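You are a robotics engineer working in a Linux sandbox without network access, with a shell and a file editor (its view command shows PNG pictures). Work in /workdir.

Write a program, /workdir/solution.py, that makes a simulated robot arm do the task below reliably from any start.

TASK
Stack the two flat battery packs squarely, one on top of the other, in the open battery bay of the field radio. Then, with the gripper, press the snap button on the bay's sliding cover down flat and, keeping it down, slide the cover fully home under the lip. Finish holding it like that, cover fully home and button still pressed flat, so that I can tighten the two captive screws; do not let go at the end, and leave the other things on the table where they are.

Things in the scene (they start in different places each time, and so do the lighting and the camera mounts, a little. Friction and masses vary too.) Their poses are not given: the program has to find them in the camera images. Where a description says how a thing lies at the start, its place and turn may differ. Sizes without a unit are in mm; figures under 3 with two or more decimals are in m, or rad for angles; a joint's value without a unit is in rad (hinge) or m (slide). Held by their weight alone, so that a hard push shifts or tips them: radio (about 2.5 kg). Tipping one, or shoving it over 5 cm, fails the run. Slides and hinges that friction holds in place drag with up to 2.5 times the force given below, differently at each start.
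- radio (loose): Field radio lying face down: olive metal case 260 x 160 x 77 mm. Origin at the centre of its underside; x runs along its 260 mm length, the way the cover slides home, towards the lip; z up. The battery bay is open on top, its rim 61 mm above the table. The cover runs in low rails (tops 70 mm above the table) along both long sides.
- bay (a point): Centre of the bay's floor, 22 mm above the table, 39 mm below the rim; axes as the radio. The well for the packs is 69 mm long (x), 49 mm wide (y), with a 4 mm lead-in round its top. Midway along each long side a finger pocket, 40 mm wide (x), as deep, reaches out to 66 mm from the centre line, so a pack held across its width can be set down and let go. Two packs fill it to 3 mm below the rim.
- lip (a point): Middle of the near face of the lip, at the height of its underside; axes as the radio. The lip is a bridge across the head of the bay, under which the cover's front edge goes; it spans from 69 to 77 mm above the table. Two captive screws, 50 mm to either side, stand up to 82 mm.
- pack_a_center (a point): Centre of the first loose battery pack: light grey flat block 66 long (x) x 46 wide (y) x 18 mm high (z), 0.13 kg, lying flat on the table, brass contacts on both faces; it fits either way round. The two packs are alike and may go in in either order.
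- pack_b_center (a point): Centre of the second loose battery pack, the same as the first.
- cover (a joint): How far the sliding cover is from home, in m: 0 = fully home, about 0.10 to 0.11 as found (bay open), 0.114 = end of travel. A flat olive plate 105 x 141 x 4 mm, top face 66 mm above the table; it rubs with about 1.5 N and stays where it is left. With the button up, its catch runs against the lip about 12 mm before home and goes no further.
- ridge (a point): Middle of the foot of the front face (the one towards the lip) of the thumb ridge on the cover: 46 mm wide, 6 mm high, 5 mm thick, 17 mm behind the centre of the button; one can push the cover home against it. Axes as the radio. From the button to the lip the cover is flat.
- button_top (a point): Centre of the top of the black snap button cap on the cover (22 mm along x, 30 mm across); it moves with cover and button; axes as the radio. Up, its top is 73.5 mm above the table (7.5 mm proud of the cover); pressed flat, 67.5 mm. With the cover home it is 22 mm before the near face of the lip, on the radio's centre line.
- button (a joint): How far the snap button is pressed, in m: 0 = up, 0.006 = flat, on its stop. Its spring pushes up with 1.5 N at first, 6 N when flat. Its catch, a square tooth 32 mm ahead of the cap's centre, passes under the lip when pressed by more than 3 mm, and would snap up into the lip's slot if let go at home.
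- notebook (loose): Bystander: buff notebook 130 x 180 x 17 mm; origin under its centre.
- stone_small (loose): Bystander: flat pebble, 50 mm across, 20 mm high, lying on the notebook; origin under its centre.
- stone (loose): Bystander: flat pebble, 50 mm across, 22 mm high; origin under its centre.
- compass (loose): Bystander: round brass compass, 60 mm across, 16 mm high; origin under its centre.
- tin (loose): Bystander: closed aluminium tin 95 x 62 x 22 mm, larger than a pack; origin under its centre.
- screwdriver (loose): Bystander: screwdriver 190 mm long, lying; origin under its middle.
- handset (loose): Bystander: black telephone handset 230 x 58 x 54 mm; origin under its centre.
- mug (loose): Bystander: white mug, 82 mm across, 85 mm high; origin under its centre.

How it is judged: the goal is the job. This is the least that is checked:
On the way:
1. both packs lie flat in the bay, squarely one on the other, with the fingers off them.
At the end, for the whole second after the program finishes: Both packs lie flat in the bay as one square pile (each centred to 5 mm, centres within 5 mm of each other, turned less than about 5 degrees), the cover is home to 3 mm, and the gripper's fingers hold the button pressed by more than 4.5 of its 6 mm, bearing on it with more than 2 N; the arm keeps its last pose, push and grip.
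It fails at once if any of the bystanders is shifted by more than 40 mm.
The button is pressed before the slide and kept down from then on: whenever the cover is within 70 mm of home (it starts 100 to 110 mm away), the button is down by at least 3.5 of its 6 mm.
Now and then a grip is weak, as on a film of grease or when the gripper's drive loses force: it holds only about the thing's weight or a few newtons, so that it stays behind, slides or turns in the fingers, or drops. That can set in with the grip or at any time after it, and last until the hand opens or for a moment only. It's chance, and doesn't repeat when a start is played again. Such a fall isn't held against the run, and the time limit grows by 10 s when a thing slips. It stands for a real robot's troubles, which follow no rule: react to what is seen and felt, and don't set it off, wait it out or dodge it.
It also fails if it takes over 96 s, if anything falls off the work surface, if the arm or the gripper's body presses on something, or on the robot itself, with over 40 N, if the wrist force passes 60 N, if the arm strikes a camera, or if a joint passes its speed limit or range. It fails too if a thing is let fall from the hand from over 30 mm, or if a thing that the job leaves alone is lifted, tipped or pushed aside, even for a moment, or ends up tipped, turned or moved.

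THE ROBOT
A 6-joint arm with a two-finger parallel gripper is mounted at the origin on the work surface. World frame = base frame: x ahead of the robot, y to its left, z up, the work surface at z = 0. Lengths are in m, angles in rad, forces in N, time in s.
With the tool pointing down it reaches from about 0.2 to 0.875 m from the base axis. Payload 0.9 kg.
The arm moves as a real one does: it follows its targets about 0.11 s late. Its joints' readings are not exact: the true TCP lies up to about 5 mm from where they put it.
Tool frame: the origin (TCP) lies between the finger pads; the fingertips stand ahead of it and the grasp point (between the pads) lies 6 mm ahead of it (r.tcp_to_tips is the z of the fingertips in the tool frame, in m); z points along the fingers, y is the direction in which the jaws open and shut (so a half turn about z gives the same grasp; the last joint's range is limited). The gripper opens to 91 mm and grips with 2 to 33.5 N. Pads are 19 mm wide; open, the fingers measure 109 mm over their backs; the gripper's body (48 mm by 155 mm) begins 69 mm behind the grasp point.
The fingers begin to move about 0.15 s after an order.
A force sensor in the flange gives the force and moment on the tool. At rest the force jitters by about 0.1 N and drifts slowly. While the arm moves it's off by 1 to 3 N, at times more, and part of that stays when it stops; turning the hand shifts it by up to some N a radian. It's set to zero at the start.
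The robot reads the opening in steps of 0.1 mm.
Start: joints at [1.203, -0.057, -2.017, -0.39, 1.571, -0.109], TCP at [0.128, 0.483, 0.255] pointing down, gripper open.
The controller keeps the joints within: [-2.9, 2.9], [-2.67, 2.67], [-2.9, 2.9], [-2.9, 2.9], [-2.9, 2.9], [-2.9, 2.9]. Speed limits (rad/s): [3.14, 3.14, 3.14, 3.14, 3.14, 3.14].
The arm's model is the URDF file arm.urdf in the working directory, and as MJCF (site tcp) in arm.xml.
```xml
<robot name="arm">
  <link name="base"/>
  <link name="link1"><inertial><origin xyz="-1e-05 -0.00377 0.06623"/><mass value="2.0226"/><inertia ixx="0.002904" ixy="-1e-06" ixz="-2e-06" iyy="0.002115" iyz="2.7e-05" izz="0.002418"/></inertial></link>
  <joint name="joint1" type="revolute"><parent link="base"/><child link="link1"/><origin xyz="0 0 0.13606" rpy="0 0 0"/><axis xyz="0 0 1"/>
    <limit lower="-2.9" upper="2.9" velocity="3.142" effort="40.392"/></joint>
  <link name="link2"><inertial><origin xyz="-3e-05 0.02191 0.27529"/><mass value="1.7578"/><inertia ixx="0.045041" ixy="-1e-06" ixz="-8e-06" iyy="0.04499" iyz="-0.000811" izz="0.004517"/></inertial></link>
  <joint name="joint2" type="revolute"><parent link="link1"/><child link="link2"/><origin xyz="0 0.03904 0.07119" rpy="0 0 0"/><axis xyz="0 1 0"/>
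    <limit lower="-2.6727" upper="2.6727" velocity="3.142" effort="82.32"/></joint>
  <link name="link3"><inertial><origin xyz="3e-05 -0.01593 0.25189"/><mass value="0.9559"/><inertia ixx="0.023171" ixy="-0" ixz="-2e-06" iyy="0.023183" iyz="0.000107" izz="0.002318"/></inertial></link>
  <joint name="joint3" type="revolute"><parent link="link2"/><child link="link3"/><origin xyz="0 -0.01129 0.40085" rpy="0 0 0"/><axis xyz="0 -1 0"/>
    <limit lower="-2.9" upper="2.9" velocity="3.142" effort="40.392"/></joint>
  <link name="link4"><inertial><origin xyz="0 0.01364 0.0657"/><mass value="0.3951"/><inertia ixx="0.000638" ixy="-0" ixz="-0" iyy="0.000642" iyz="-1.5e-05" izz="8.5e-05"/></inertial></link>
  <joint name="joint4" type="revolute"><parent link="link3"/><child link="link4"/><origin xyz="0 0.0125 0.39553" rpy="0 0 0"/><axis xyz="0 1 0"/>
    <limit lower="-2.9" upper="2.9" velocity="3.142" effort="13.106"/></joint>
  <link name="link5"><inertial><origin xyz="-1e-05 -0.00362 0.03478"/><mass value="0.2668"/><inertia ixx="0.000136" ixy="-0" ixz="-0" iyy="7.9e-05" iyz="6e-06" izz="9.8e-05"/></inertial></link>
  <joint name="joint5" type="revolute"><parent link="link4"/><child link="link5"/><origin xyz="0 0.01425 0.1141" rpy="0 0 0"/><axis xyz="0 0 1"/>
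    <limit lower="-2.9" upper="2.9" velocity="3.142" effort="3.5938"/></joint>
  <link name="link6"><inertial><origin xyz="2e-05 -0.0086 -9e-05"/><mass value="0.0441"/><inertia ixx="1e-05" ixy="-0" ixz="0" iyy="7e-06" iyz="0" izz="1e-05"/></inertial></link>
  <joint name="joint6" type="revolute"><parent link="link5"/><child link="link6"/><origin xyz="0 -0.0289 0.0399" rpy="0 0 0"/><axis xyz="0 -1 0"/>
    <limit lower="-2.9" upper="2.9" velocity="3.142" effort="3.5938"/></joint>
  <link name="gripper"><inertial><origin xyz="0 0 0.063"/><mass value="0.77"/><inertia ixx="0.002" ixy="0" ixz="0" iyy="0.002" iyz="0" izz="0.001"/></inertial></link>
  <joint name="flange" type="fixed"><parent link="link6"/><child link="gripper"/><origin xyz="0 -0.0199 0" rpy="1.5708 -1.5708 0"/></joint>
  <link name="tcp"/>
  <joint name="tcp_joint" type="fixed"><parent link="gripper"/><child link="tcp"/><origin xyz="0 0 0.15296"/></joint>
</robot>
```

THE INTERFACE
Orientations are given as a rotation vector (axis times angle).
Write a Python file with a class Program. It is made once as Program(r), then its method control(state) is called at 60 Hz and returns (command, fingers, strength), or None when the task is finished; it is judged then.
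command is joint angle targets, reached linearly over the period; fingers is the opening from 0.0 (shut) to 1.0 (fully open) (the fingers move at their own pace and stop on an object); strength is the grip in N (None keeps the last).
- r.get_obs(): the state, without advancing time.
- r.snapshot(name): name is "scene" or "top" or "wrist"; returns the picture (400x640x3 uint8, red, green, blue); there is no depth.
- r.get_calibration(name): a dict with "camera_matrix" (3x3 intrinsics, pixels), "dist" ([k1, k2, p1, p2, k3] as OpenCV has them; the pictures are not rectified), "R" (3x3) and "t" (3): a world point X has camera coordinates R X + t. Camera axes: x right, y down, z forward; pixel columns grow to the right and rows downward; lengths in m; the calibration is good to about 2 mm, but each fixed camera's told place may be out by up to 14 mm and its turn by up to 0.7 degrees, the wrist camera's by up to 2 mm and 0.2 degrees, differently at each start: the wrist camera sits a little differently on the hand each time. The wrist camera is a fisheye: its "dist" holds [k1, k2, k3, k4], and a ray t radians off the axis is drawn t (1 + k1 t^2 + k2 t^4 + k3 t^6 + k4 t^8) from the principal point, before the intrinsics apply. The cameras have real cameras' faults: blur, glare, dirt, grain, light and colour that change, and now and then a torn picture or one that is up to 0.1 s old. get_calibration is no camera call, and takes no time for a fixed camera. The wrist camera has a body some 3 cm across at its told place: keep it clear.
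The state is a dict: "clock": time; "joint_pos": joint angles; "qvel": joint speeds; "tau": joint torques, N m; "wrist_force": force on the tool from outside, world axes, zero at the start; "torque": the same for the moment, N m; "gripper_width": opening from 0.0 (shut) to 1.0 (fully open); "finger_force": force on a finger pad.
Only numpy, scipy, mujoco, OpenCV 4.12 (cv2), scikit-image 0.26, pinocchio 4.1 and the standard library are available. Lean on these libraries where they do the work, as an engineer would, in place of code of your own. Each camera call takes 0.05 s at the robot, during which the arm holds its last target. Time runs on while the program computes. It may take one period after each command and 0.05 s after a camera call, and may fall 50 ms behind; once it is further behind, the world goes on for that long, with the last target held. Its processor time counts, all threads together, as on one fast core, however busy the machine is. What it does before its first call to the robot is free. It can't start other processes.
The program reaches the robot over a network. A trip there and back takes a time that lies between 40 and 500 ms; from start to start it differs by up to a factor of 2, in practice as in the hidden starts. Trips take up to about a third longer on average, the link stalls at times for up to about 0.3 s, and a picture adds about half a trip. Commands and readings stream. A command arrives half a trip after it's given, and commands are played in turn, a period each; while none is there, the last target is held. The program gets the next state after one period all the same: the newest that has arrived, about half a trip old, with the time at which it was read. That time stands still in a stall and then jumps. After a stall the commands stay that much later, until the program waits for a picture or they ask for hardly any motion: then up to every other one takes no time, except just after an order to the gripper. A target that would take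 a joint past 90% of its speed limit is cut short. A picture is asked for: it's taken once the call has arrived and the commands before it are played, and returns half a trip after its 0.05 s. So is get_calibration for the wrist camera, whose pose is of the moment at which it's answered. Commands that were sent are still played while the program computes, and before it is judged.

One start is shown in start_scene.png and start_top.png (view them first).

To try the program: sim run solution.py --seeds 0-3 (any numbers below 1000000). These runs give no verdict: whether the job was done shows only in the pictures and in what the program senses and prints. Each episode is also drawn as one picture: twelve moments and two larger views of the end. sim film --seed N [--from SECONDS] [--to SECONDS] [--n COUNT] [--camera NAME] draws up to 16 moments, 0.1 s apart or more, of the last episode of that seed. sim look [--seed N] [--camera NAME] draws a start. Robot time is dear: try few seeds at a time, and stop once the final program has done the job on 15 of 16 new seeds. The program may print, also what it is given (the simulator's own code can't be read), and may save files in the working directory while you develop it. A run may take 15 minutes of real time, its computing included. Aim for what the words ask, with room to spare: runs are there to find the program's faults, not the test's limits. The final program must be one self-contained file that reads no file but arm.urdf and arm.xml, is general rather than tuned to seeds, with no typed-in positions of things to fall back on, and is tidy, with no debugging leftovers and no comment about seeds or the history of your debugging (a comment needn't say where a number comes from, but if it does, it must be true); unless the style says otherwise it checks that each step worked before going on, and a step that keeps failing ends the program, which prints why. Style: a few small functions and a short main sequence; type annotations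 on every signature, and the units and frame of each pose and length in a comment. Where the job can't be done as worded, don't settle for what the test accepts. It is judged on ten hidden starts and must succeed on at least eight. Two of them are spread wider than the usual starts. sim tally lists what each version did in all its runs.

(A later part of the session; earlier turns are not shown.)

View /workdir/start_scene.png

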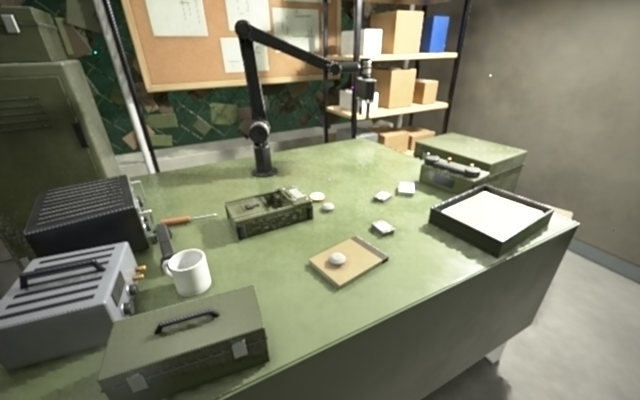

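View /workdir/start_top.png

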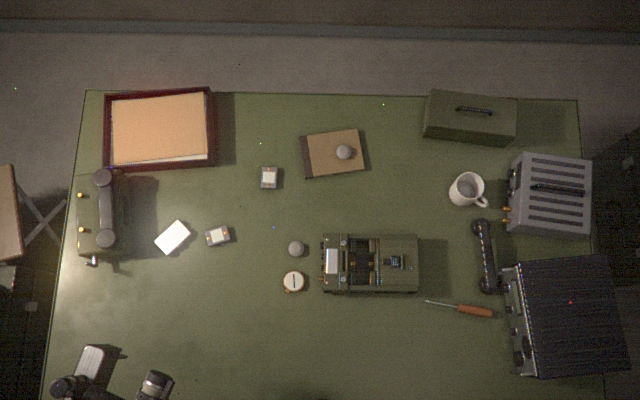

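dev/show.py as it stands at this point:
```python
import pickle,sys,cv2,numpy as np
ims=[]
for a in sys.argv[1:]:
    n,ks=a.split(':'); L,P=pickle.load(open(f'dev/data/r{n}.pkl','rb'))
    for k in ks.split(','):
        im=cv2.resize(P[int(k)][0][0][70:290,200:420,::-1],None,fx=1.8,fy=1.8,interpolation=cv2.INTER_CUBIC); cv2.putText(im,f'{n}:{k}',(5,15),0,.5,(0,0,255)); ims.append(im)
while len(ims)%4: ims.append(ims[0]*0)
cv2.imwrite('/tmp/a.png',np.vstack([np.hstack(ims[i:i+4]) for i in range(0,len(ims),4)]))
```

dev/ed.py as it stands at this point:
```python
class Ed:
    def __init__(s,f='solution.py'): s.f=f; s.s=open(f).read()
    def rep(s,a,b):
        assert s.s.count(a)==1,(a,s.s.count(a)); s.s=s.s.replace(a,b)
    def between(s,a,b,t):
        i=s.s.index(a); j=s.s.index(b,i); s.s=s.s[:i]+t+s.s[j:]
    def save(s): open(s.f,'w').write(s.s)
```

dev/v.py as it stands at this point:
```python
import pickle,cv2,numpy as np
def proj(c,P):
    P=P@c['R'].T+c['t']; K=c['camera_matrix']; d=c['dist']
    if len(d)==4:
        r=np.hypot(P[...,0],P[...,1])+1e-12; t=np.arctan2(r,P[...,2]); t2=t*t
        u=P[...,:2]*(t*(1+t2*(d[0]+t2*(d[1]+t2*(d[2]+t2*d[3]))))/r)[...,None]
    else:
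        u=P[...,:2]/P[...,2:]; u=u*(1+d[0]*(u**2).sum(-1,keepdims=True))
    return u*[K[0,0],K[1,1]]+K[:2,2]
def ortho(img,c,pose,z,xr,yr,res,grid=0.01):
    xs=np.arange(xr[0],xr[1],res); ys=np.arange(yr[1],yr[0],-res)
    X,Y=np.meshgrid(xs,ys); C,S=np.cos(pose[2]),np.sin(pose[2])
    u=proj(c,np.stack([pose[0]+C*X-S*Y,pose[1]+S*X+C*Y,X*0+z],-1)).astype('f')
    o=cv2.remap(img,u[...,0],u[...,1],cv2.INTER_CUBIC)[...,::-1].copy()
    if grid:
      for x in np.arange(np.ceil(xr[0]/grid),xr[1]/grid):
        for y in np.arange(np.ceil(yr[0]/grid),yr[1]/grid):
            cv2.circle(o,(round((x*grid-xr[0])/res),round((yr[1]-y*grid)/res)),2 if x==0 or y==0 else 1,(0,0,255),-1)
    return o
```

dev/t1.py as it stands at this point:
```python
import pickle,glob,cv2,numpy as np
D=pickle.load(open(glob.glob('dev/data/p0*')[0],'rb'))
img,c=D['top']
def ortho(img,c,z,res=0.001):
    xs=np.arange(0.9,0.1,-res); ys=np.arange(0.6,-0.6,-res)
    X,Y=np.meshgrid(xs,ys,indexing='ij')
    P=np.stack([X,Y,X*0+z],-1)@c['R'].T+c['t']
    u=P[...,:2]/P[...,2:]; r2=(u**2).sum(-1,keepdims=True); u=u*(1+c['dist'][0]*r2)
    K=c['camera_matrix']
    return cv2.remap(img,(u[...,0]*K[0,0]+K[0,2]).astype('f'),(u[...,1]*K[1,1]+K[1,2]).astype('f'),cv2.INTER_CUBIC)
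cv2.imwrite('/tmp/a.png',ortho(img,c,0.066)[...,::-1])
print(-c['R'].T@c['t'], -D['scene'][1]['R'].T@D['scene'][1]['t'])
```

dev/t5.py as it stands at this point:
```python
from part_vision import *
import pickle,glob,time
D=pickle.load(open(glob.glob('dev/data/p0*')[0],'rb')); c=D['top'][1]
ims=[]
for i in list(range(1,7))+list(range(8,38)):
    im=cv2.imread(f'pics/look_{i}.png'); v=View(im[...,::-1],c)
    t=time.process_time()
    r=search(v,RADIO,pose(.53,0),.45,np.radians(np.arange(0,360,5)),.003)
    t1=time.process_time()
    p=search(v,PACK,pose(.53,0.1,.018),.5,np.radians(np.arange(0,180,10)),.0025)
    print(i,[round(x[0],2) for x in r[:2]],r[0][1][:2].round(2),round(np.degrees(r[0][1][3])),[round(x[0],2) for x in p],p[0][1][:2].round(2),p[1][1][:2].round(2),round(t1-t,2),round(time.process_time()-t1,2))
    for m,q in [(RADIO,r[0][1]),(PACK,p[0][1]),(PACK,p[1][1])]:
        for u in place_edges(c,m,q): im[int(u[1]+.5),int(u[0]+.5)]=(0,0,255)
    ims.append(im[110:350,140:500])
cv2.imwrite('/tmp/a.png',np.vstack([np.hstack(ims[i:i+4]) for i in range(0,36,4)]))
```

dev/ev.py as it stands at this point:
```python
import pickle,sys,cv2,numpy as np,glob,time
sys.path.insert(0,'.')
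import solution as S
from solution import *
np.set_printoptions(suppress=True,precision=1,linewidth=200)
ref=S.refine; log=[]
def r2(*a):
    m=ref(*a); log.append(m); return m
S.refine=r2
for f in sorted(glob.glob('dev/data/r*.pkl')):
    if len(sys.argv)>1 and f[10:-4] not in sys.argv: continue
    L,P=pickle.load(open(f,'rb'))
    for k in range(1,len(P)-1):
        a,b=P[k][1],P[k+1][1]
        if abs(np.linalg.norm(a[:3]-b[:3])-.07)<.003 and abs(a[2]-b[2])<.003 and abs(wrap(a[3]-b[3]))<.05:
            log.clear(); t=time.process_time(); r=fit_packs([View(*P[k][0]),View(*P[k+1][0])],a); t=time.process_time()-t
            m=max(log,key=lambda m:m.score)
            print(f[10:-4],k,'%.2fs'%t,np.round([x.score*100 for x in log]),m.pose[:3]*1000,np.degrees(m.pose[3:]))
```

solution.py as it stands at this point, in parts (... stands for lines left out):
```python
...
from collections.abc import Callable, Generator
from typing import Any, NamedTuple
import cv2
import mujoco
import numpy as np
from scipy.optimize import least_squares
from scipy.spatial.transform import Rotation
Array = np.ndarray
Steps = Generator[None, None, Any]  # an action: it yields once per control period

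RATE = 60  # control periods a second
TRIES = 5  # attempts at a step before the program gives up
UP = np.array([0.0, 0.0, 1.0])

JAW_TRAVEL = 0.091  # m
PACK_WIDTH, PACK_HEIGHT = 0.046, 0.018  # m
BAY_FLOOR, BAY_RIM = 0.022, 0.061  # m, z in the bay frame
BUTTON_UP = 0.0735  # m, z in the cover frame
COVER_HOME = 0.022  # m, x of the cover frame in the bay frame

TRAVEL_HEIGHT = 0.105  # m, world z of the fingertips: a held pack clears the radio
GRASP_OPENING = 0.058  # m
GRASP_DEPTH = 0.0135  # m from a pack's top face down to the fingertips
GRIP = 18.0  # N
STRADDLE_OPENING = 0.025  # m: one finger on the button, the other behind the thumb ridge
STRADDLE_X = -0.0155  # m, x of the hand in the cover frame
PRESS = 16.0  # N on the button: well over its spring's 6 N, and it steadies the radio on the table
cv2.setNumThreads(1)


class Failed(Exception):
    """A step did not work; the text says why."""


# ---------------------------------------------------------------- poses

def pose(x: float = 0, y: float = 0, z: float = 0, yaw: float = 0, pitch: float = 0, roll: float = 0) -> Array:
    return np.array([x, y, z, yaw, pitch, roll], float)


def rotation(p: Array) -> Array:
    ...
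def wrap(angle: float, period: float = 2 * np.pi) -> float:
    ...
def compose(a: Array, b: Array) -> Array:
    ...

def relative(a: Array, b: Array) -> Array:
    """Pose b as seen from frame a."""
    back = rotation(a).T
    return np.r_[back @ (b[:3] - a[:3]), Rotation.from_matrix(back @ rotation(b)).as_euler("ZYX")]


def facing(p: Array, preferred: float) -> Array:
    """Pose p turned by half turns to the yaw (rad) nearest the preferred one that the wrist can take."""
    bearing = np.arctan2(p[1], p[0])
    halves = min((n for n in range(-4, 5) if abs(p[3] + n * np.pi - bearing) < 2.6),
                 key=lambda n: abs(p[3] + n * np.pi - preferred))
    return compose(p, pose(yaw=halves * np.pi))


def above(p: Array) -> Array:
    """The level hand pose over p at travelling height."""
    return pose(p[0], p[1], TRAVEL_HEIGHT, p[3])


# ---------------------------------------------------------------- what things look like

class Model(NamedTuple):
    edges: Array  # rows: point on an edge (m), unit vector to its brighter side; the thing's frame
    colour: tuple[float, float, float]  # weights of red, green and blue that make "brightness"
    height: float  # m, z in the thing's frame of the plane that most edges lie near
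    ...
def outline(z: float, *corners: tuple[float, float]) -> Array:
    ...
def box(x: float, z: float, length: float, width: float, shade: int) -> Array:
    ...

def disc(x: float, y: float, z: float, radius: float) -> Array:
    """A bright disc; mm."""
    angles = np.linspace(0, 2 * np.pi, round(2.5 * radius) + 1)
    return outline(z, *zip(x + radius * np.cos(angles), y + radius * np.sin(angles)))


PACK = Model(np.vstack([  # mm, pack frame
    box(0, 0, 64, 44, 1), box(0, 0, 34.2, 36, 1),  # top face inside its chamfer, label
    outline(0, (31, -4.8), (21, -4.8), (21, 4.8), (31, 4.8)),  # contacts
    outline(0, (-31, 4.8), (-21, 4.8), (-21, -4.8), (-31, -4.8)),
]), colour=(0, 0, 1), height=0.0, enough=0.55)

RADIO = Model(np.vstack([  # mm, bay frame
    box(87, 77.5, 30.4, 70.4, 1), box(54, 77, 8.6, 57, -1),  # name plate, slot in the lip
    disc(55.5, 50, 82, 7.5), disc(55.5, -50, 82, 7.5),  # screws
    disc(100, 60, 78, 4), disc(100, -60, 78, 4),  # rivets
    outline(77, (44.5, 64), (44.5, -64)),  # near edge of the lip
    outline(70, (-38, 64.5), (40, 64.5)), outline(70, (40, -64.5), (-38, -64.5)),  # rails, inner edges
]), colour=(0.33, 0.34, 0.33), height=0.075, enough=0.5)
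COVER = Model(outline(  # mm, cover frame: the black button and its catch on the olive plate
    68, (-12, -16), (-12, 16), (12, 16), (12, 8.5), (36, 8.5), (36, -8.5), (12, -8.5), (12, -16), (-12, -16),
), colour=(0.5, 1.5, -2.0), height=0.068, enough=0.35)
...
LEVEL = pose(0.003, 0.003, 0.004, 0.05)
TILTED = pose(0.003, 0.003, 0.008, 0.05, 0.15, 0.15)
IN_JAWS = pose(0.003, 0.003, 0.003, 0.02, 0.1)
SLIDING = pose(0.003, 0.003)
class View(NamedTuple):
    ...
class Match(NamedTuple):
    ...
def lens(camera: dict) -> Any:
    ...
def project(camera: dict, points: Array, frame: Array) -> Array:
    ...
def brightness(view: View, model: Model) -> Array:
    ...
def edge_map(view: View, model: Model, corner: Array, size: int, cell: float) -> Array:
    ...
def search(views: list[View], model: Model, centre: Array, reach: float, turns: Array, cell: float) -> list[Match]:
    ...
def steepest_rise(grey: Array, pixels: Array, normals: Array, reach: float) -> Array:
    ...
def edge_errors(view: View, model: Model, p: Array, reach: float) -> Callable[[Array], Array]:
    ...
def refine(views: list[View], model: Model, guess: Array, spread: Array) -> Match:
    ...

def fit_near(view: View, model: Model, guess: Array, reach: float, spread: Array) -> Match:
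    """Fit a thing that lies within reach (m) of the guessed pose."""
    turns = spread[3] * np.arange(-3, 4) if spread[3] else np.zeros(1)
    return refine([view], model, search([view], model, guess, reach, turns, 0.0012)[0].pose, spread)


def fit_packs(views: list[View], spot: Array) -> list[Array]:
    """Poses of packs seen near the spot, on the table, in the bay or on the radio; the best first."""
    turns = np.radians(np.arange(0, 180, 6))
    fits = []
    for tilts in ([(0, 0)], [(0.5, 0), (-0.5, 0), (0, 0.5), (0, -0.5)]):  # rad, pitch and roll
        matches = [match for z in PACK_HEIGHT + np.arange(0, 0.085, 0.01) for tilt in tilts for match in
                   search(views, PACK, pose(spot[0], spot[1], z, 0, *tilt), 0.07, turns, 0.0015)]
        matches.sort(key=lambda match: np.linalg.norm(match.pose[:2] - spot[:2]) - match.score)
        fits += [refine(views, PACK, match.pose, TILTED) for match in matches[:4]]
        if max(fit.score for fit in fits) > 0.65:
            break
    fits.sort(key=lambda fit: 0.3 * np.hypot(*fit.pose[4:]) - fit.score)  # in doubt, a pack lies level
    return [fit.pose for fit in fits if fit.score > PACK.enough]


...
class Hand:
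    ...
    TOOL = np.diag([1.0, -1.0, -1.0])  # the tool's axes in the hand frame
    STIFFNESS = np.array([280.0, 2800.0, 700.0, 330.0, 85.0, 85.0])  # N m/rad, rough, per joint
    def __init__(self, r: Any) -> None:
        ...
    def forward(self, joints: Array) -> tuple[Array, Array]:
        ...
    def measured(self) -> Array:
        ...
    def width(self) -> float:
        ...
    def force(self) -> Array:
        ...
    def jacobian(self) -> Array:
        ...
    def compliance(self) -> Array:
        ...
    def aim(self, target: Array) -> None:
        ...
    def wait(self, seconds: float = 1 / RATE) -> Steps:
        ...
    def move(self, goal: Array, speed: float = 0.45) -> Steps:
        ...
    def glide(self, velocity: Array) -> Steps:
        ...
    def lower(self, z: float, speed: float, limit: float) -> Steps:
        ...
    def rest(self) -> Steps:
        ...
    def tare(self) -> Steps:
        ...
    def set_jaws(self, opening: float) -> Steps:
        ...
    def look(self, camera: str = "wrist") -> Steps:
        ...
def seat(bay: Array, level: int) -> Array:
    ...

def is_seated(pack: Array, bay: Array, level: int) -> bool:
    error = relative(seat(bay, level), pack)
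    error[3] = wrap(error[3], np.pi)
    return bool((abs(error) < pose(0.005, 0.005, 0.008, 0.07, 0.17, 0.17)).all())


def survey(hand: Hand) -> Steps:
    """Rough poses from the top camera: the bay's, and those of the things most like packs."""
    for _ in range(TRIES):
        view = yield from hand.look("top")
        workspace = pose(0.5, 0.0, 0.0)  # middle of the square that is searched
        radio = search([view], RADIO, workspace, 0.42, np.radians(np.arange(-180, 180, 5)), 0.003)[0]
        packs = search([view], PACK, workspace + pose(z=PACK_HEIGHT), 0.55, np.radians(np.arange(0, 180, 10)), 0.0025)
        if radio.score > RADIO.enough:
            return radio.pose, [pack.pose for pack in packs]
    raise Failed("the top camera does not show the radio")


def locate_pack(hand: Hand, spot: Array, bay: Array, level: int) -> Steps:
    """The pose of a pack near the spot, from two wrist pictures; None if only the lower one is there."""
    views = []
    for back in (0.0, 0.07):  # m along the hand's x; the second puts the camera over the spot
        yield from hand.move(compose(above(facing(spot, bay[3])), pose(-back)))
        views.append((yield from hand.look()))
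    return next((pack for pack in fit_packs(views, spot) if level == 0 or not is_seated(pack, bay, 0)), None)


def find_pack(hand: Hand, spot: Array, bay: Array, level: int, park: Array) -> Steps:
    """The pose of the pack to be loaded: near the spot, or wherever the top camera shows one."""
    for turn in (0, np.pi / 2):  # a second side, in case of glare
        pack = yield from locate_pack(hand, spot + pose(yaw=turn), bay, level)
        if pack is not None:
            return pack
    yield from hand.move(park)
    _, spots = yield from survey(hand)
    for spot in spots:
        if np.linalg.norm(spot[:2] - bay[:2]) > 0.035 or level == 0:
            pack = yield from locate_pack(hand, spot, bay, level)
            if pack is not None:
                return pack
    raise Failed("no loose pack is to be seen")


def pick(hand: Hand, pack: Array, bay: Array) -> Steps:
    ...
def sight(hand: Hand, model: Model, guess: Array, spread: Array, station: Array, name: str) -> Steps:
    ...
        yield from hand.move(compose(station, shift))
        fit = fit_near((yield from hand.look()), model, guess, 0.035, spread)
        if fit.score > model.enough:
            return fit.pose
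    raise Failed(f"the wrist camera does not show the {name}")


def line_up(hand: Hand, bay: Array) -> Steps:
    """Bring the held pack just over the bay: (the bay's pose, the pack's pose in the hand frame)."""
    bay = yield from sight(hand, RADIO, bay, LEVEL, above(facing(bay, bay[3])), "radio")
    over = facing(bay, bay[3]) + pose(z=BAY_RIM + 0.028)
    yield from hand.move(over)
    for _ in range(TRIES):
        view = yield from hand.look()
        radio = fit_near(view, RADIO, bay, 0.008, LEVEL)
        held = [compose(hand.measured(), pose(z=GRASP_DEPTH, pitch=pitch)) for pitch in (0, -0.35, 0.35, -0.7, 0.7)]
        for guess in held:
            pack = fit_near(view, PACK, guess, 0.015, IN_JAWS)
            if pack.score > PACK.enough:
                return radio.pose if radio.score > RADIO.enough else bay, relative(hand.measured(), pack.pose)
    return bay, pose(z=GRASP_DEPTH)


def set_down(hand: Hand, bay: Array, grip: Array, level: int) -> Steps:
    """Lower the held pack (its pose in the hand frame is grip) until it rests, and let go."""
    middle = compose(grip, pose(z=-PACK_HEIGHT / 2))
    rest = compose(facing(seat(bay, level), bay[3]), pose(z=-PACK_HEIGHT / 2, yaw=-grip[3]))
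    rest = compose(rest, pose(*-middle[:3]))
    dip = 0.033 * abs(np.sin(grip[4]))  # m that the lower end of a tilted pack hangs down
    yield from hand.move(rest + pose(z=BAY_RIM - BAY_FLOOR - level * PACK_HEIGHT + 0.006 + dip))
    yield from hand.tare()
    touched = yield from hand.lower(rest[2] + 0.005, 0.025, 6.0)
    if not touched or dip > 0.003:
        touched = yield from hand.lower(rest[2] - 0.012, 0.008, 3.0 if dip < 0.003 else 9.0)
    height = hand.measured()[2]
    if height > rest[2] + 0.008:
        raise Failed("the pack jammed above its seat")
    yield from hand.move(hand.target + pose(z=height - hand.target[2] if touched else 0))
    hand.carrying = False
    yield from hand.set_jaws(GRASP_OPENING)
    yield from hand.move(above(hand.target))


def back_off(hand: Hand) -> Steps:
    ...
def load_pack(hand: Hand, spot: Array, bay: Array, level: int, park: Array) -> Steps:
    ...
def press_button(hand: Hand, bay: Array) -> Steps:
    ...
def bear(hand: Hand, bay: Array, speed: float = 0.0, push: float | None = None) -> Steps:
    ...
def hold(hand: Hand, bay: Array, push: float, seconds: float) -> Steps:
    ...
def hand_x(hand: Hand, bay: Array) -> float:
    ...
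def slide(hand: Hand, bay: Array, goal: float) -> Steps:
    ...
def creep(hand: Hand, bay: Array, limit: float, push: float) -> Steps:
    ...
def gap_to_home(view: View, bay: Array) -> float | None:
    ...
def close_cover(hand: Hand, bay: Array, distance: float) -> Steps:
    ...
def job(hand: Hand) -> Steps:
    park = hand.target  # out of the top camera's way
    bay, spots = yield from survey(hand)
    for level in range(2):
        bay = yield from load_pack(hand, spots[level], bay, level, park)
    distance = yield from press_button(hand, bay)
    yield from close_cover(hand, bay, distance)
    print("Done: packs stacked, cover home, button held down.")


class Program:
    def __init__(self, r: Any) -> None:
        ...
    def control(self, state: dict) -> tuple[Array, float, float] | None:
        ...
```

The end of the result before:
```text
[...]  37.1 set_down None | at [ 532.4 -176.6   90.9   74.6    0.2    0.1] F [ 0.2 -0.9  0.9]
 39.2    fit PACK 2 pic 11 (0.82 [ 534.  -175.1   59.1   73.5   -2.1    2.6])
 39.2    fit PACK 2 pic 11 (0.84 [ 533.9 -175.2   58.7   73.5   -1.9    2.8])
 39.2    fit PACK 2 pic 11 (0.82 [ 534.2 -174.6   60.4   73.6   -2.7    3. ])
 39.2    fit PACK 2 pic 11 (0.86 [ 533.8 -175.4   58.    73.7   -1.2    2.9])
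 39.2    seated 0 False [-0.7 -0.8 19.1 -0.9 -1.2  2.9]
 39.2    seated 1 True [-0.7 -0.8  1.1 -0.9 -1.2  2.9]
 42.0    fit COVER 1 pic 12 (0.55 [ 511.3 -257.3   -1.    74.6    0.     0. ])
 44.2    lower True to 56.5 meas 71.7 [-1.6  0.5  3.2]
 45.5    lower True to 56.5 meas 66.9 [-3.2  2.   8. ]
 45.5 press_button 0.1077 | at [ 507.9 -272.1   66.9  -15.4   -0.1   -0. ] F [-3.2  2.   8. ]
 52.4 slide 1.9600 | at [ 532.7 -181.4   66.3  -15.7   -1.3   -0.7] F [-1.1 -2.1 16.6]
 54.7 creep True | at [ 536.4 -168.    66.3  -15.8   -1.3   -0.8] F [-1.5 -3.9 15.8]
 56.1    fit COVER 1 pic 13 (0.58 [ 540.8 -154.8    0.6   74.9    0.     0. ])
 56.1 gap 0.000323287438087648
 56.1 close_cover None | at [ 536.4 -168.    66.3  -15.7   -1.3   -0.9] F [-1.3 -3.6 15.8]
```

```bash
cd /workdir; python dev/show.py 2242470:9,15,16,18,19,20,22 2243185:4,5,13 2241280:13,14
```

View /tmp/a.png

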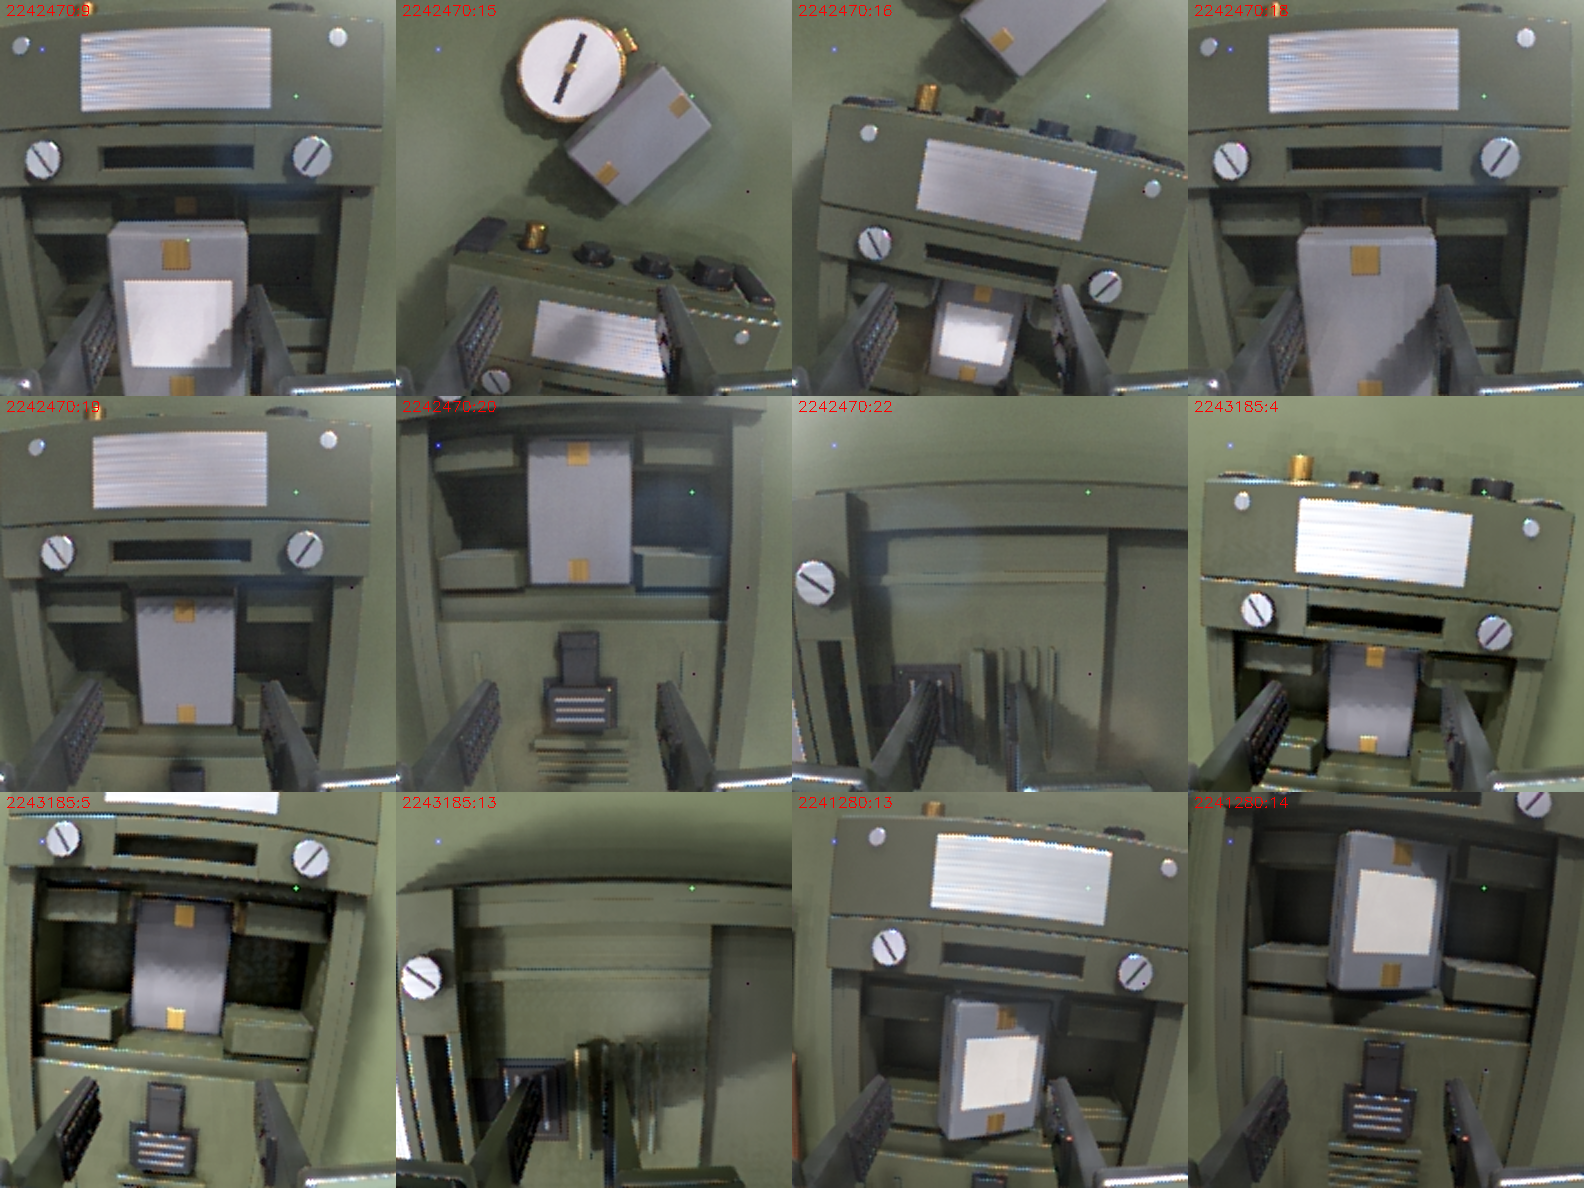

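```bash
cd /workdir; python - <<'E'
import sys; sys.path.insert(0,'dev')
from ed import Ed
e=Ed()
e.between("PACK = Model(","RADIO = Model(",'''PACK_BACK = Model(np.vstack([  # mm, pack frame
    box(0, 0, 64, 44, 1),  # the face inside its chamfer
    outline(0, (31, -4.8), (21, -4.8), (21, 4.8), (31, 4.8)),  # contacts
    outline(0, (-31, 4.8), (-21, 4.8), (-21, -4.8), (-31, -4.8)),
]), colour=(0, 0, 1), height=0.0, enough=0.55)

PACK = PACK_BACK._replace(edges=np.vstack([PACK_BACK.edges, box(0, 0, 34.2, 36, 1)]))  # with its label

''')
e.between("def fit_packs","# ------------------------------------------------------------",'''def refine_pack(views: list[View], guess: Array, spread: Array) -> Match:
    """Fit a pack with its label up, or else with its plain face up, which is weaker evidence."""
    front = refine(views, PACK, guess, spread)
    if front.score > 0.7:
        return front
    back = refine(views, PACK_BACK, guess, spread)
    return front if front.score > back.score - 0.1 else Match(back.score - 0.1, back.pose)


def fit_pack(views: list[View], spot: Array, wanted: Callable[[Array], bool]) -> Array | None:
    """The pose of the clearest wanted pack near the spot: on the table, in the bay or on the radio."""
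    turns = np.radians(np.arange(0, 180, 6))
    fits = []
    for tilts in ([(0, 0)], [(0.5, 0), (-0.5, 0), (0, 0.5), (0, -0.5)]):  # rad, pitch and roll
        matches = [match for z in PACK_HEIGHT + np.arange(0, 0.085, 0.01) for tilt in tilts for match in
                   search(views, PACK, pose(spot[0], spot[1], z, 0, *tilt), 0.07, turns, 0.0015)]
        matches.sort(key=lambda match: -match.score)
        elsewhere = [match for match in matches if apart(match.pose, matches[0].pose)]
        fits += [refine_pack(views, match.pose, TILTED) for match in matches[:4] + elsewhere[:2]]
        fits.sort(key=lambda fit: 0.3 * np.hypot(*fit.pose[4:]) - fit.score)  # in doubt, it lies level
        packs = [fit for i, fit in enumerate(fits) if fit.score > PACK.enough and wanted(fit.pose)
                 and all(apart(fit.pose, better.pose) for better in fits[:i] if better.score > PACK.enough)]
        if packs and packs[0].score > 0.65:
            break
    return packs[0].pose if packs else None


''')
e.between("def facing","def above",'''def facing(p: Array, preferred: float, wrist_range: float = 2.75) -> Array:
    """Pose p turned by half turns to the yaw nearest the preferred one within the wrist's range (rad)."""
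    bearing = np.arctan2(p[1], p[0])
    halves = min((n for n in range(-4, 5) if abs(p[3] + n * np.pi - bearing) < wrist_range),
                 key=lambda n: abs(p[3] + n * np.pi - preferred))
    return compose(p, pose(yaw=halves * np.pi))


def apart(a: Array, b: Array) -> bool:
    """Whether two poses are too far apart, seen from above, to be those of the same pack."""
    return bool(np.linalg.norm(a[:2] - b[:2]) > 0.03)


''')
e.between("def survey","def locate_pack",'''def survey(hand: Hand, count: int) -> Steps:
    """Rough poses from the top camera: the bay's, and those of at least count packs, the clearest first."""
    workspace = pose(0.5, 0.0, 0.0)  # middle of the square that is searched
    for doubt in (0.1, 0.1, 0.05, 0.0):  # score that a pack must have to spare, or a new picture is taken
        view = yield from hand.look("top")
        radio = search([view], RADIO, workspace, 0.42, np.radians(np.arange(-180, 180, 5)), 0.003)[0]
        packs = search([view], PACK, workspace + pose(z=PACK_HEIGHT), 0.55, np.radians(np.arange(0, 180, 10)), 0.0025)
        if radio.score > RADIO.enough and packs[count - 1].score > 0.5 + 1.5 * doubt:
            return radio.pose, [pack.pose for pack in packs if pack.score > 0.5]
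    raise Failed("the top camera does not show the radio and the loose packs")


''')
e.rep("for doubt in (0.1, 0.1, 0.05, 0.0):  # score that a pack must have to spare, or a new picture is taken","for least in (0.65, 0.65, 0.6, 0.5):  # a pack's score, below which a new picture is taken")
e.rep("0.5 + 1.5 * doubt","least")
e.rep("    return next((pack for pack in fit_packs(views, spot) if level == 0 or not is_seated(pack, bay, 0)), None)","    return fit_pack(views, spot, lambda pack: level == 0 or not is_seated(pack, bay, 0))")
e.rep("_, spots = yield from survey(hand)","_, spots = yield from survey(hand, 1)")
e.rep("bay, spots = yield from survey(hand)","bay, spots = yield from survey(hand, 2)")
e.rep("if np.linalg.norm(spot[:2] - bay[:2]) > 0.035 or level == 0:","if level == 0 or apart(spot, bay):")
e.rep('''    views = []
    for back in (0.0, 0.07):  # m along the hand's x; the second puts the camera over the spot
        yield from hand.move(compose(above(facing(spot, bay[3])), pose(-back)))
''','''    views = []
    for back in (0.0, CAMERA_AHEAD):  # m along the hand's x; the second puts the camera over the spot
        yield from hand.move(compose(above(facing(spot, bay[3])), pose(-back)))
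''')
e.rep("JAW_TRAVEL = 0.091  # m\n","JAW_TRAVEL = 0.091  # m\nCAMERA_AHEAD = 0.07  # m, x of the wrist camera in the hand frame\n")
e.between("def line_up","def set_down",'''def pose_in_hand(hand: Hand, view: View) -> Array | None:
    """The held pack's pose in the hand frame, if the picture shows it."""
    for pitch in (0, -0.35, 0.35, -0.7, 0.7):  # rad; it may have turned in the fingers
        guess = compose(hand.measured(), pose(z=GRASP_DEPTH, pitch=pitch))
        pack = refine_pack([view], search([view], PACK, guess, 0.015, np.zeros(1), 0.0012)[0].pose, IN_JAWS)
        if pack.score > PACK.enough:
            return relative(hand.measured(), pack.pose)
    return None


def line_up(hand: Hand, bay: Array) -> Steps:
    """Bring the held pack just over the bay: (the bay's pose, the pack's pose in the hand frame)."""
    yaw = facing(bay, bay[3])[3]
    head = compose(bay, pose(0.07))  # the radio's markings lie round this point
    station = compose(pose(head[0], head[1], TRAVEL_HEIGHT, yaw), pose(-CAMERA_AHEAD))
    bay = yield from sight(hand, RADIO, bay, LEVEL, station, "radio")
    over = facing(bay, yaw, np.inf) + pose(z=BAY_RIM + 0.03)
    for shift in (0.0, 0.01):  # m up, for a second picture if the first shows no pack
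        yield from hand.move(over + pose(z=shift))
        view = yield from hand.look()
        radio = fit_near(view, RADIO, bay, 0.008, LEVEL)
        bay = radio.pose if radio.score > RADIO.enough else bay
        grip = pose_in_hand(hand, view)
        if grip is not None:
            return bay, grip
    print("the held pack is not seen well; taking it to be as it was gripped")
    return bay, pose(z=GRASP_DEPTH)


''')
e.rep("facing(seat(bay, level), bay[3])","facing(seat(bay, level), hand.target[3], np.inf)")
e.save()
E
sed -i 's/r=fit_packs(\(.*\),a); t=/r=fit_pack(\1,a,lambda p:True); t=/; s/m=max(log,key=lambda m:m.score)/m=Match(0,r if r is not None else pose())/' dev/ev.py; python dev/ev.py 2242470 2243185 2241280 2238667
for s in $(seq 36 75); do sim look --seed $s --camera top >/dev/null; done
cat > dev/cl.py <<'E'
import pickle,sys,cv2,numpy as np,glob
sys.path.insert(0,'.')
from solution import *
import v as V
c=pickle.load(open(glob.glob('dev/data/p0*')[0],'rb'))['top'][1]; out=[]; sc=[]
for i in list(range(1,7))+list(range(8,78)):
    im=cv2.imread(f'pics/look_{i}.png')[...,::-1].copy(); v=View(im,c)
    ps=search([v],PACK,pose(.5,0,.018),.55,np.radians(np.arange(0,180,10)),.0025); sc.append((ps[1].score,ps[2].score))
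    for m in ps[:2]:
        p=m.pose; o=V.ortho(im,c,(p[0],p[1],p[3]),.018,(-.08,.08),(-.08,.08),.001,0)
        b=o[...,0].astype(float)+o[...,2]-2*o[...,1]; b=cv2.GaussianBlur(b,(0,0),2)-np.median(b)
        s=max(b[30:48,66:94].mean(),b[112:130,66:94].mean())
        for y in (42,109): cv2.rectangle(o,(70,y),(90,y+9),(0,0,255),1)
        cv2.putText(o,str(i),(2,12),0,.4,(255,255,255)); out.append((s,o))
out.sort(key=lambda t:-t[0]); print(np.min(sc,0),np.max(sc,0))
cv2.imwrite('/tmp/a.png',cv2.resize(np.vstack([np.hstack([o for _,o in out[i:i+6]]) for i in range(0,24,6)]),None,fx=1.5,fy=1.5))
E
python dev/cl.py
```

View /tmp/a.png

```text
2238667 1 0.71s [87. 88. 86. 90. 13. 17. 13. 18.] [430.2  87.3  18.7] [51.5 -0.6  0.7]
2238667 5 0.81s [53. 58. 68. 54. 56. 60. 51. 63. 34. 53. 29. 34.] [586.6 -54.6  40.8] [76.9 -2.6  2.9]
2238667 7 0.84s [71. 63. 61. 62. 60. 56. 58. 35. 40. 32. 37.] [600.5 -57.7  42.1] [ 75.2 -10.1   1.5]
2238667 11 0.80s [66. 70. 71. 67. 71. 44. 47. 29. 32. 28. 33.] [601.5 -54.8  42.5] [75.8  0.8  0.9]
2238667 13 0.75s [81. 77. 77. 71. 15. 23. 14. 27.] [556.2 137.   16.9] [38.1 -0.4  0.5]
2238667 17 0.69s [78. 82. 79. 72. 30. 40. 33. 39.] [600.7 -57.3  55.7] [75.   0.3  1.8]
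2241280 1 0.80s [90. 90. 91. 39. 84. 11. 13. 19. 24.] [626.  206.2  18.4] [115.5  -1.2   1.6]
2241280 4 0.78s [57. 74. 53. 63. 77. 75. 31. 40. 40. 39.] [ 473.8 -181.9   42.1] [102.9  -5.1   2.4]
2241280 5 3.07s [35. 38. 30. 38. 36. 35. 38. 28. 37. 46. 29. 30. 31. 34. 31. 27. 28. 29. 31. 31. 40. 36. 41. 41.] [0. 0. 0.] [0. 0. 0.]
2241280 8 0.75s [77. 62. 64. 59. 60. 77. 36. 42. 36. 39.] [ 473.2 -183.3   40.2] [103.3  -3.6   1.4]
2241280 10 0.66s [92. 92. 92. 92. 13. 18. 12. 16.] [371.4 248.9  18.6] [102.9  -1.2   0.4]
2241280 13 0.73s [60. 79. 60. 77. 86. 42. 40. 36. 46. 32. 44.] [ 471.1 -181.6   67.6] [103.8  -1.2  25.3]
2241280 17 0.72s [91. 86. 92. 45. 55. 33. 38. 34. 30.] [ 472.9 -181.8   59. ] [104.   -1.7   0.1]
2242470 1 0.72s [90. 88. 86. 85. 21. 29. 18. 22.] [638.2 311.6  18.3] [140.8  -1.3   2.8]
2242470 3 0.71s [90. 89. 88. 88. 22. 26. 21. 25.] [637.9 311.6  18.2] [140.6  -1.3   1.6]
2242470 6 0.71s [76. 78. 46. 59. 41. 57. 25. 35. 24. 25.] [470.  -14.   93.9] [120.   -0.6   1.4]
2242470 10 0.77s [61. 58. 54. 48. 78. 60. 64. 35. 36. 24. 32.] [495.8 -88.   38.9] [102.9  -2.2   1.6]
2242470 12 0.77s [93. 93. 66. 72. 47. 71. 21. 27. 14. 19.] [510.1 149.6  18.6] [46.8 -0.9  0.7]
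2242470 15 0.77s [61. 90. 61. 92. 61. 92. 31. 33. 31. 33. 29. 34.] [453.7  84.5  25.2] [68.5 -0.7 18.3]
2242470 19 0.78s [51. 77. 55. 81. 43. 63. 51. 83. 34. 35. 23. 31.] [496.2 -87.2  60.6] [103.2  -1.8   1.8]
2243185 1 0.71s [82. 81. 86. 85. 13. 23. 11. 12.] [636.2 195.3  16.6] [29.7 -0.6  2.1]
2243185 4 0.80s [58. 78. 60. 82. 45. 61. 56. 83. 40. 58. 26. 30.] [ 533.5 -174.5   40.7] [75.1 -2.9  0.1]
2243185 6 0.78s [87. 87. 90. 45. 56. 36. 44. 16. 21.] [504.  309.   17.5] [72.4 -0.5  2.1]
2243185 10 0.75s [84. 85. 82. 54. 71. 28. 33. 32. 39.] [ 533.9 -175.1   58.9] [73.5 -1.9  2.7]
[0.77083707 0.56113517] [0.90623736 0.68571454]
```

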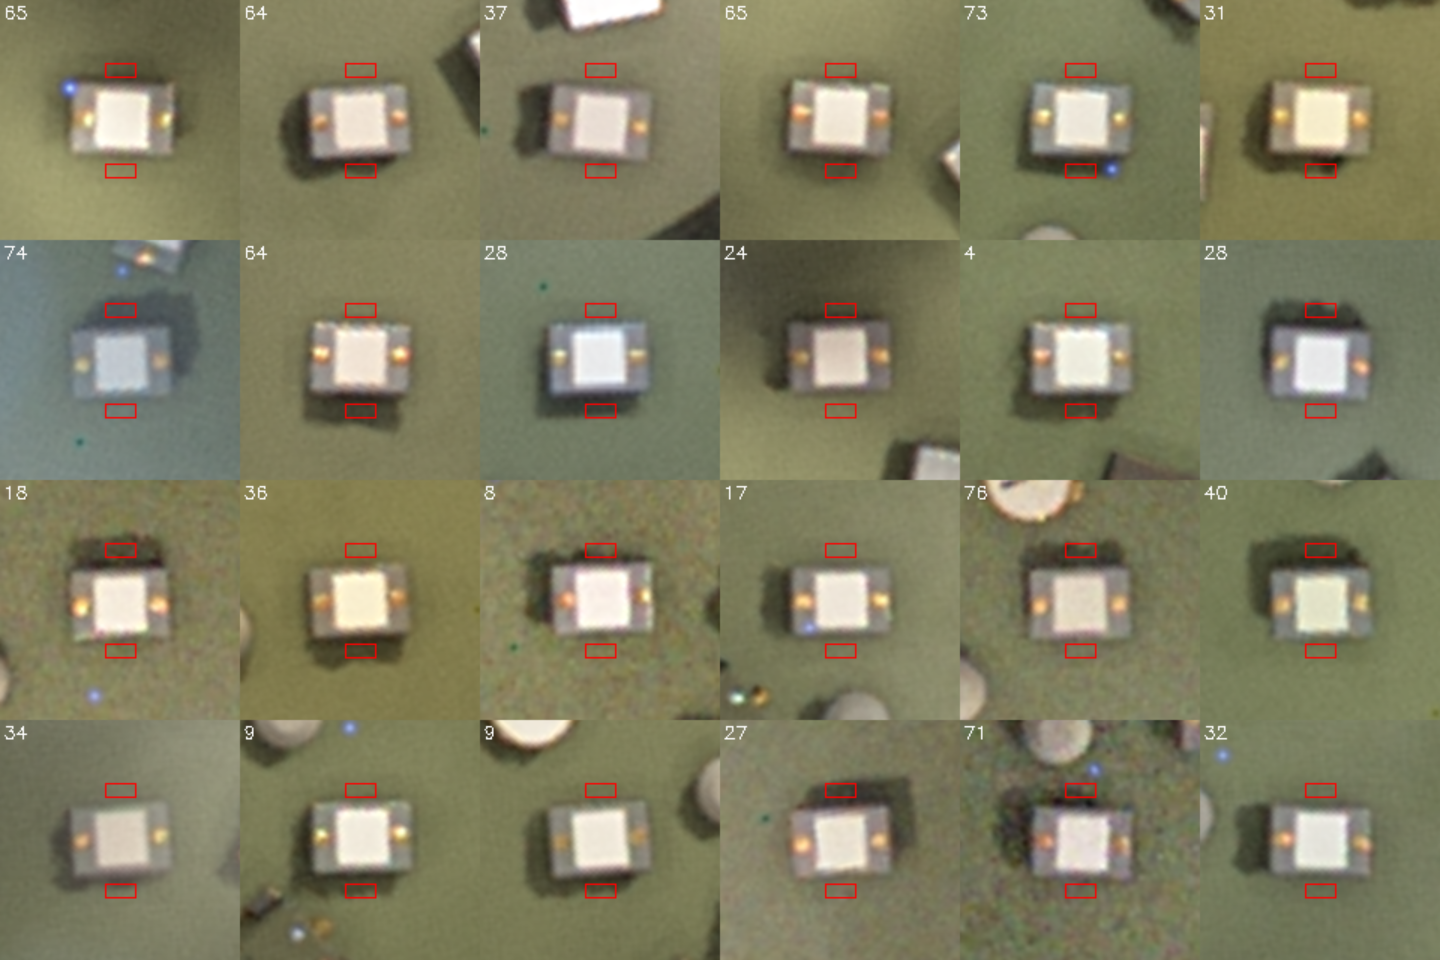

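```bash
cd /workdir; cat > dev/t9.py <<'E'
import pickle,sys,cv2,numpy as np,glob
sys.path.insert(0,'.')
from solution import *
np.set_printoptions(suppress=True,precision=2,linewidth=200)
c=pickle.load(open(glob.glob('dev/data/p0*')[0],'rb'))['top'][1]; R=[]
for i in list(range(1,7))+list(range(8,78)):
    im=cv2.imread(f'pics/look_{i}.png')[...,::-1].copy(); v=View(im,c)
    ps=search([v],PACK,pose(.5,0,.018),.55,np.radians(np.arange(0,180,10)),.0025)
    p2=search([v],PACK,pose(.55,0.1,.018),.36,np.radians(np.arange(0,180,10)),.0025)
    R.append([ps[1].score,ps[2].score,*ps[2].pose[:2],p2[2].score,*p2[2].pose[:2],*ps[0].pose[:2],*ps[1].pose[:2]])
R=np.array(R); print(R[np.argsort(R[:,0]-R[:,1])][:14,:7]); print(R[:,4].max(),R[:,7:].min(0),R[:,7:].max(0))
E
python dev/t9.py
```

```text
[[ 0.83  0.69  0.53 -0.03  0.69  0.53 -0.03]
 [ 0.84  0.68  0.14  0.48  0.55  0.5   0.1 ]
 [ 0.86  0.69  0.45 -0.1   0.69  0.45 -0.1 ]
 [ 0.82  0.64  0.64 -0.04  0.64  0.64 -0.04]
 [ 0.77  0.58  0.56  0.07  0.58  0.56  0.07]
 [ 0.84  0.64  0.48  0.02  0.64  0.48  0.02]
 [ 0.87  0.67  0.52 -0.08  0.67  0.52 -0.08]
 [ 0.8   0.59  0.63 -0.42  0.49  0.38  0.1 ]
 [ 0.82  0.61  0.49  0.03  0.61  0.49  0.03]
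 [ 0.84  0.63  0.69 -0.02  0.63  0.69 -0.02]
 [ 0.84  0.63  0.54  0.47  0.62  0.6  -0.18]
 [ 0.85  0.64  0.63 -0.43  0.6   0.54 -0.11]
 [ 0.84  0.63  0.62 -0.45  0.58  0.69 -0.14]
 [ 0.86  0.65  0.66 -0.43  0.64  0.67 -0.02]]
0.6857145428657532 [0.33 0.07 0.36 0.1 ] [0.72 0.35 0.71 0.37]
```

```bash
cd /workdir; cat > dev/t10.py <<'E'
import pickle,sys,numpy as np
np.set_printoptions(suppress=True,precision=2,linewidth=200)
for n,t0,t1 in [(2236705,8.3,10.3),(2236705,15.6,17.4),(2238701,8.3,10.4),(2242470,9.3,11.3)]:
    L,P=pickle.load(open(f'dev/data/r{n}.pkl','rb')); print(n)
    for r in L[(L[:,0]>t0)&(L[:,0]<t1)][::6]: print('%.2f z %.1f w %.1f ff %.1f c %d'%(r[0],r[9]*1000,r[19]*1000,r[20],r[21]),r[13:16])
E
python dev/t10.py
```

```text
2236705
8.31 z 10.1 w 58.0 ff 0.0 c 0 [ 0.03  0.35 -0.56]
8.41 z 8.1 w 58.0 ff 0.0 c 0 [ 0.69 -0.13  0.25]
8.51 z 6.1 w 58.0 ff 0.0 c 0 [ 0.11 -0.43 -0.35]
8.61 z 4.1 w 58.0 ff 0.0 c 0 [ 0.25 -0.51 -0.64]
8.71 z 3.5 w 57.5 ff 0.0 c 0 [ 0.13 -0.34 -0.31]
8.81 z 3.4 w 46.6 ff 0.0 c 0 [ 1.21 -0.52 -0.91]
8.90 z 3.4 w 45.8 ff 18.0 c 0 [ 0.39 -0.18 -0.21]
9.01 z 3.4 w 45.8 ff 18.0 c 1 [ 0.17 -0.23  0.04]
9.11 z 3.4 w 45.8 ff 7.7 c 1 [ 0.05 -0.23  0.02]
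9.21 z 4.2 w 45.8 ff 7.6 c 1 [ 0.82 -0.28 -2.27]
9.31 z 12.7 w 45.7 ff 7.6 c 1 [ 0.51 -0.05 -1.89]
9.41 z 31.9 w 23.1 ff 0.0 c 0 [ 0.24  0.83 -0.16]
9.51 z 57.5 w 3.2 ff 0.0 c 0 [-0.9  -1.98 -0.98]
9.61 z 73.4 w 0.4 ff 0.0 c 0 [-0.07  0.39  0.73]
9.62 z 73.8 w 0.4 ff 0.0 c 0 [-0.02  0.25  0.44]
9.81 z 74.8 w 21.3 ff 0.0 c 0 [ 0.03  0.11 -0.68]
9.90 z 75.1 w 34.9 ff 0.0 c 0 [ 0.1  -0.21 -0.72]
10.00 z 75.4 w 49.7 ff 0.0 c 0 [-0.06 -0.16 -0.24]
10.11 z 75.7 w 57.1 ff 0.0 c 0 [ 0.16 -0.18 -0.8 ]
10.21 z 75.9 w 57.9 ff 0.0 c 0 [ 0.02 -0.25 -0.69]
2236705
15.62 z 6.9 w 58.0 ff 0.0 c 0 [-0.09 -0.3   0.54]
15.72 z 4.9 w 58.0 ff 0.0 c 0 [ 0.19 -0.51  0.26]
15.82 z 3.3 w 58.0 ff 0.0 c 0 [-0.34  0.4   0.17]
15.92 z 3.0 w 54.8 ff 0.0 c 0 [-0.6   0.58  0.49]
16.02 z 2.9 w 45.8 ff 18.0 c 0 [-0.26 -0.29  0.83]
16.12 z 2.9 w 45.8 ff 18.0 c 1 [-0.37 -0.01  0.8 ]
16.22 z 2.9 w 45.8 ff 18.0 c 1 [-0.46  0.08  0.66]
16.32 z 3.0 w 45.8 ff 18.0 c 1 [-0.45  0.13  0.42]
16.42 z 5.4 w 45.8 ff 18.0 c 1 [ 0.44 -0.19 -1.78]
16.52 z 17.2 w 45.8 ff 18.0 c 1 [-0.33 -1.48 -2.09]
16.62 z 39.2 w 45.8 ff 18.0 c 1 [-0.7   0.17 -2.73]
16.72 z 65.4 w 45.8 ff 18.0 c 1 [-0.96 -1.23 -0.96]
16.79 z 82.9 w 45.8 ff 18.0 c 1 [-0.41 -0.89 -0.83]
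16.79 z 82.9 w 45.8 ff 18.0 c 1 [-0.41 -0.89 -0.83]
17.02 z 102.8 w 45.8 ff 18.0 c 1 [ 0.5  -0.09 -1.62]
17.12 z 103.3 w 45.8 ff 18.0 c 1 [ 0.06  0.43 -1.64]
17.22 z 104.0 w 45.8 ff 18.0 c 1 [-0.6   0.51 -1.62]
17.32 z 105.5 w 45.8 ff 18.0 c 1 [-0.    1.4  -0.25]
2238701
8.31 z 10.7 w 58.0 ff 0.0 c 0 [-0.    0.4   0.36]
8.40 z 8.9 w 58.0 ff 0.0 c 0 [-0.48  0.55 -0.18]
8.50 z 6.9 w 58.0 ff 0.0 c 0 [-0.93  0.33 -0.16]
8.60 z 4.9 w 58.0 ff 0.0 c 0 [-0.39 -0.34 -0.6 ]
8.70 z 4.2 w 57.8 ff 0.0 c 0 [ 0.   -0.08 -0.25]
8.81 z 4.1 w 46.6 ff 1.1 c 0 [-1.71 -1.02  1.18]
8.90 z 4.1 w 45.8 ff 18.0 c 0 [-0.24 -0.52 -0.01]
9.01 z 4.1 w 45.8 ff 18.0 c 1 [-0.52 -0.8  -0.28]
9.11 z 4.1 w 45.9 ff 2.6 c 1 [-0.17 -0.51 -0.12]
9.21 z 6.3 w 45.9 ff 2.4 c 1 [-0.08  0.66 -0.19]
9.31 z 18.1 w 43.6 ff 0.0 c 1 [-0.09  0.55 -0.8 ]
9.40 z 37.9 w 16.3 ff 0.0 c 0 [-1.07  1.38 -0.87]
9.51 z 64.3 w 1.7 ff 0.0 c 0 [ 0.27 -0.31  2.18]
9.61 z 70.8 w 2.1 ff 0.0 c 0 [-0.3   1.07 -0.3 ]
9.70 z 70.9 w 13.1 ff 0.0 c 0 [-0.18  0.03 -0.11]
9.80 z 70.9 w 27.5 ff 0.0 c 0 [-0.04 -0.11 -0.41]
9.91 z 71.1 w 43.6 ff 0.0 c 0 [-0.46 -0.02 -0.29]
10.00 z 71.5 w 55.1 ff 0.0 c 0 [-0.39 -0.15 -0.31]
10.11 z 71.8 w 57.7 ff 0.0 c 0 [-0.13  0.28 -0.66]
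10.21 z 72.0 w 58.0 ff 0.0 c 0 [ 0.    0.43 -0.22]
10.31 z 74.0 w 58.0 ff 0.0 c 0 [-0.09 -0.06 -1.27]
2242470
9.31 z 10.1 w 58.0 ff 0.0 c 0 [ 0.19  0.22 -0.13]
9.41 z 8.1 w 58.0 ff 0.0 c 0 [0.48 0.31 0.14]
9.51 z 6.0 w 58.0 ff 0.0 c 0 [ 0.31 -0.47  0.14]
9.60 z 4.8 w 58.0 ff 0.0 c 0 [ 0.07 -0.04  0.27]
9.71 z 4.7 w 51.0 ff 0.0 c 0 [ 0.07 -0.17  0.54]
9.81 z 4.7 w 45.8 ff 18.0 c 0 [0.28 0.19 0.68]
9.91 z 4.7 w 45.8 ff 18.0 c 1 [0.18 0.19 0.45]
10.01 z 4.7 w 45.9 ff 2.9 c 1 [-0.15  0.36  0.56]
10.11 z 4.9 w 45.9 ff 2.6 c 1 [ 0.12  0.09 -0.2 ]
10.21 z 12.5 w 45.8 ff 2.6 c 1 [ 0.34  0.77 -0.64]
10.31 z 31.4 w 24.9 ff 0.0 c 0 [ 1.25 -0.68 -0.72]
10.41 z 56.8 w 3.7 ff 0.0 c 0 [1.31 0.37 1.05]
10.51 z 67.3 w 1.2 ff 0.0 c 0 [-0.14  0.26  0.46]
10.61 z 67.1 w 12.1 ff 0.0 c 0 [0.27 0.32 0.1 ]
10.71 z 67.1 w 26.5 ff 0.0 c 0 [ 0.29 -0.07 -0.15]
10.81 z 67.1 w 41.2 ff 0.0 c 0 [0.3  0.4  0.07]
10.91 z 67.4 w 54.7 ff 0.0 c 0 [ 0.6  -0.18  0.26]
11.00 z 67.6 w 57.5 ff 0.0 c 0 [0.55 0.19 0.12]
11.11 z 67.7 w 57.9 ff 0.0 c 0 [0.32 0.45 0.17]
11.21 z 69.0 w 58.0 ff 0.0 c 0 [ 0.48  0.06 -1.2 ]
```

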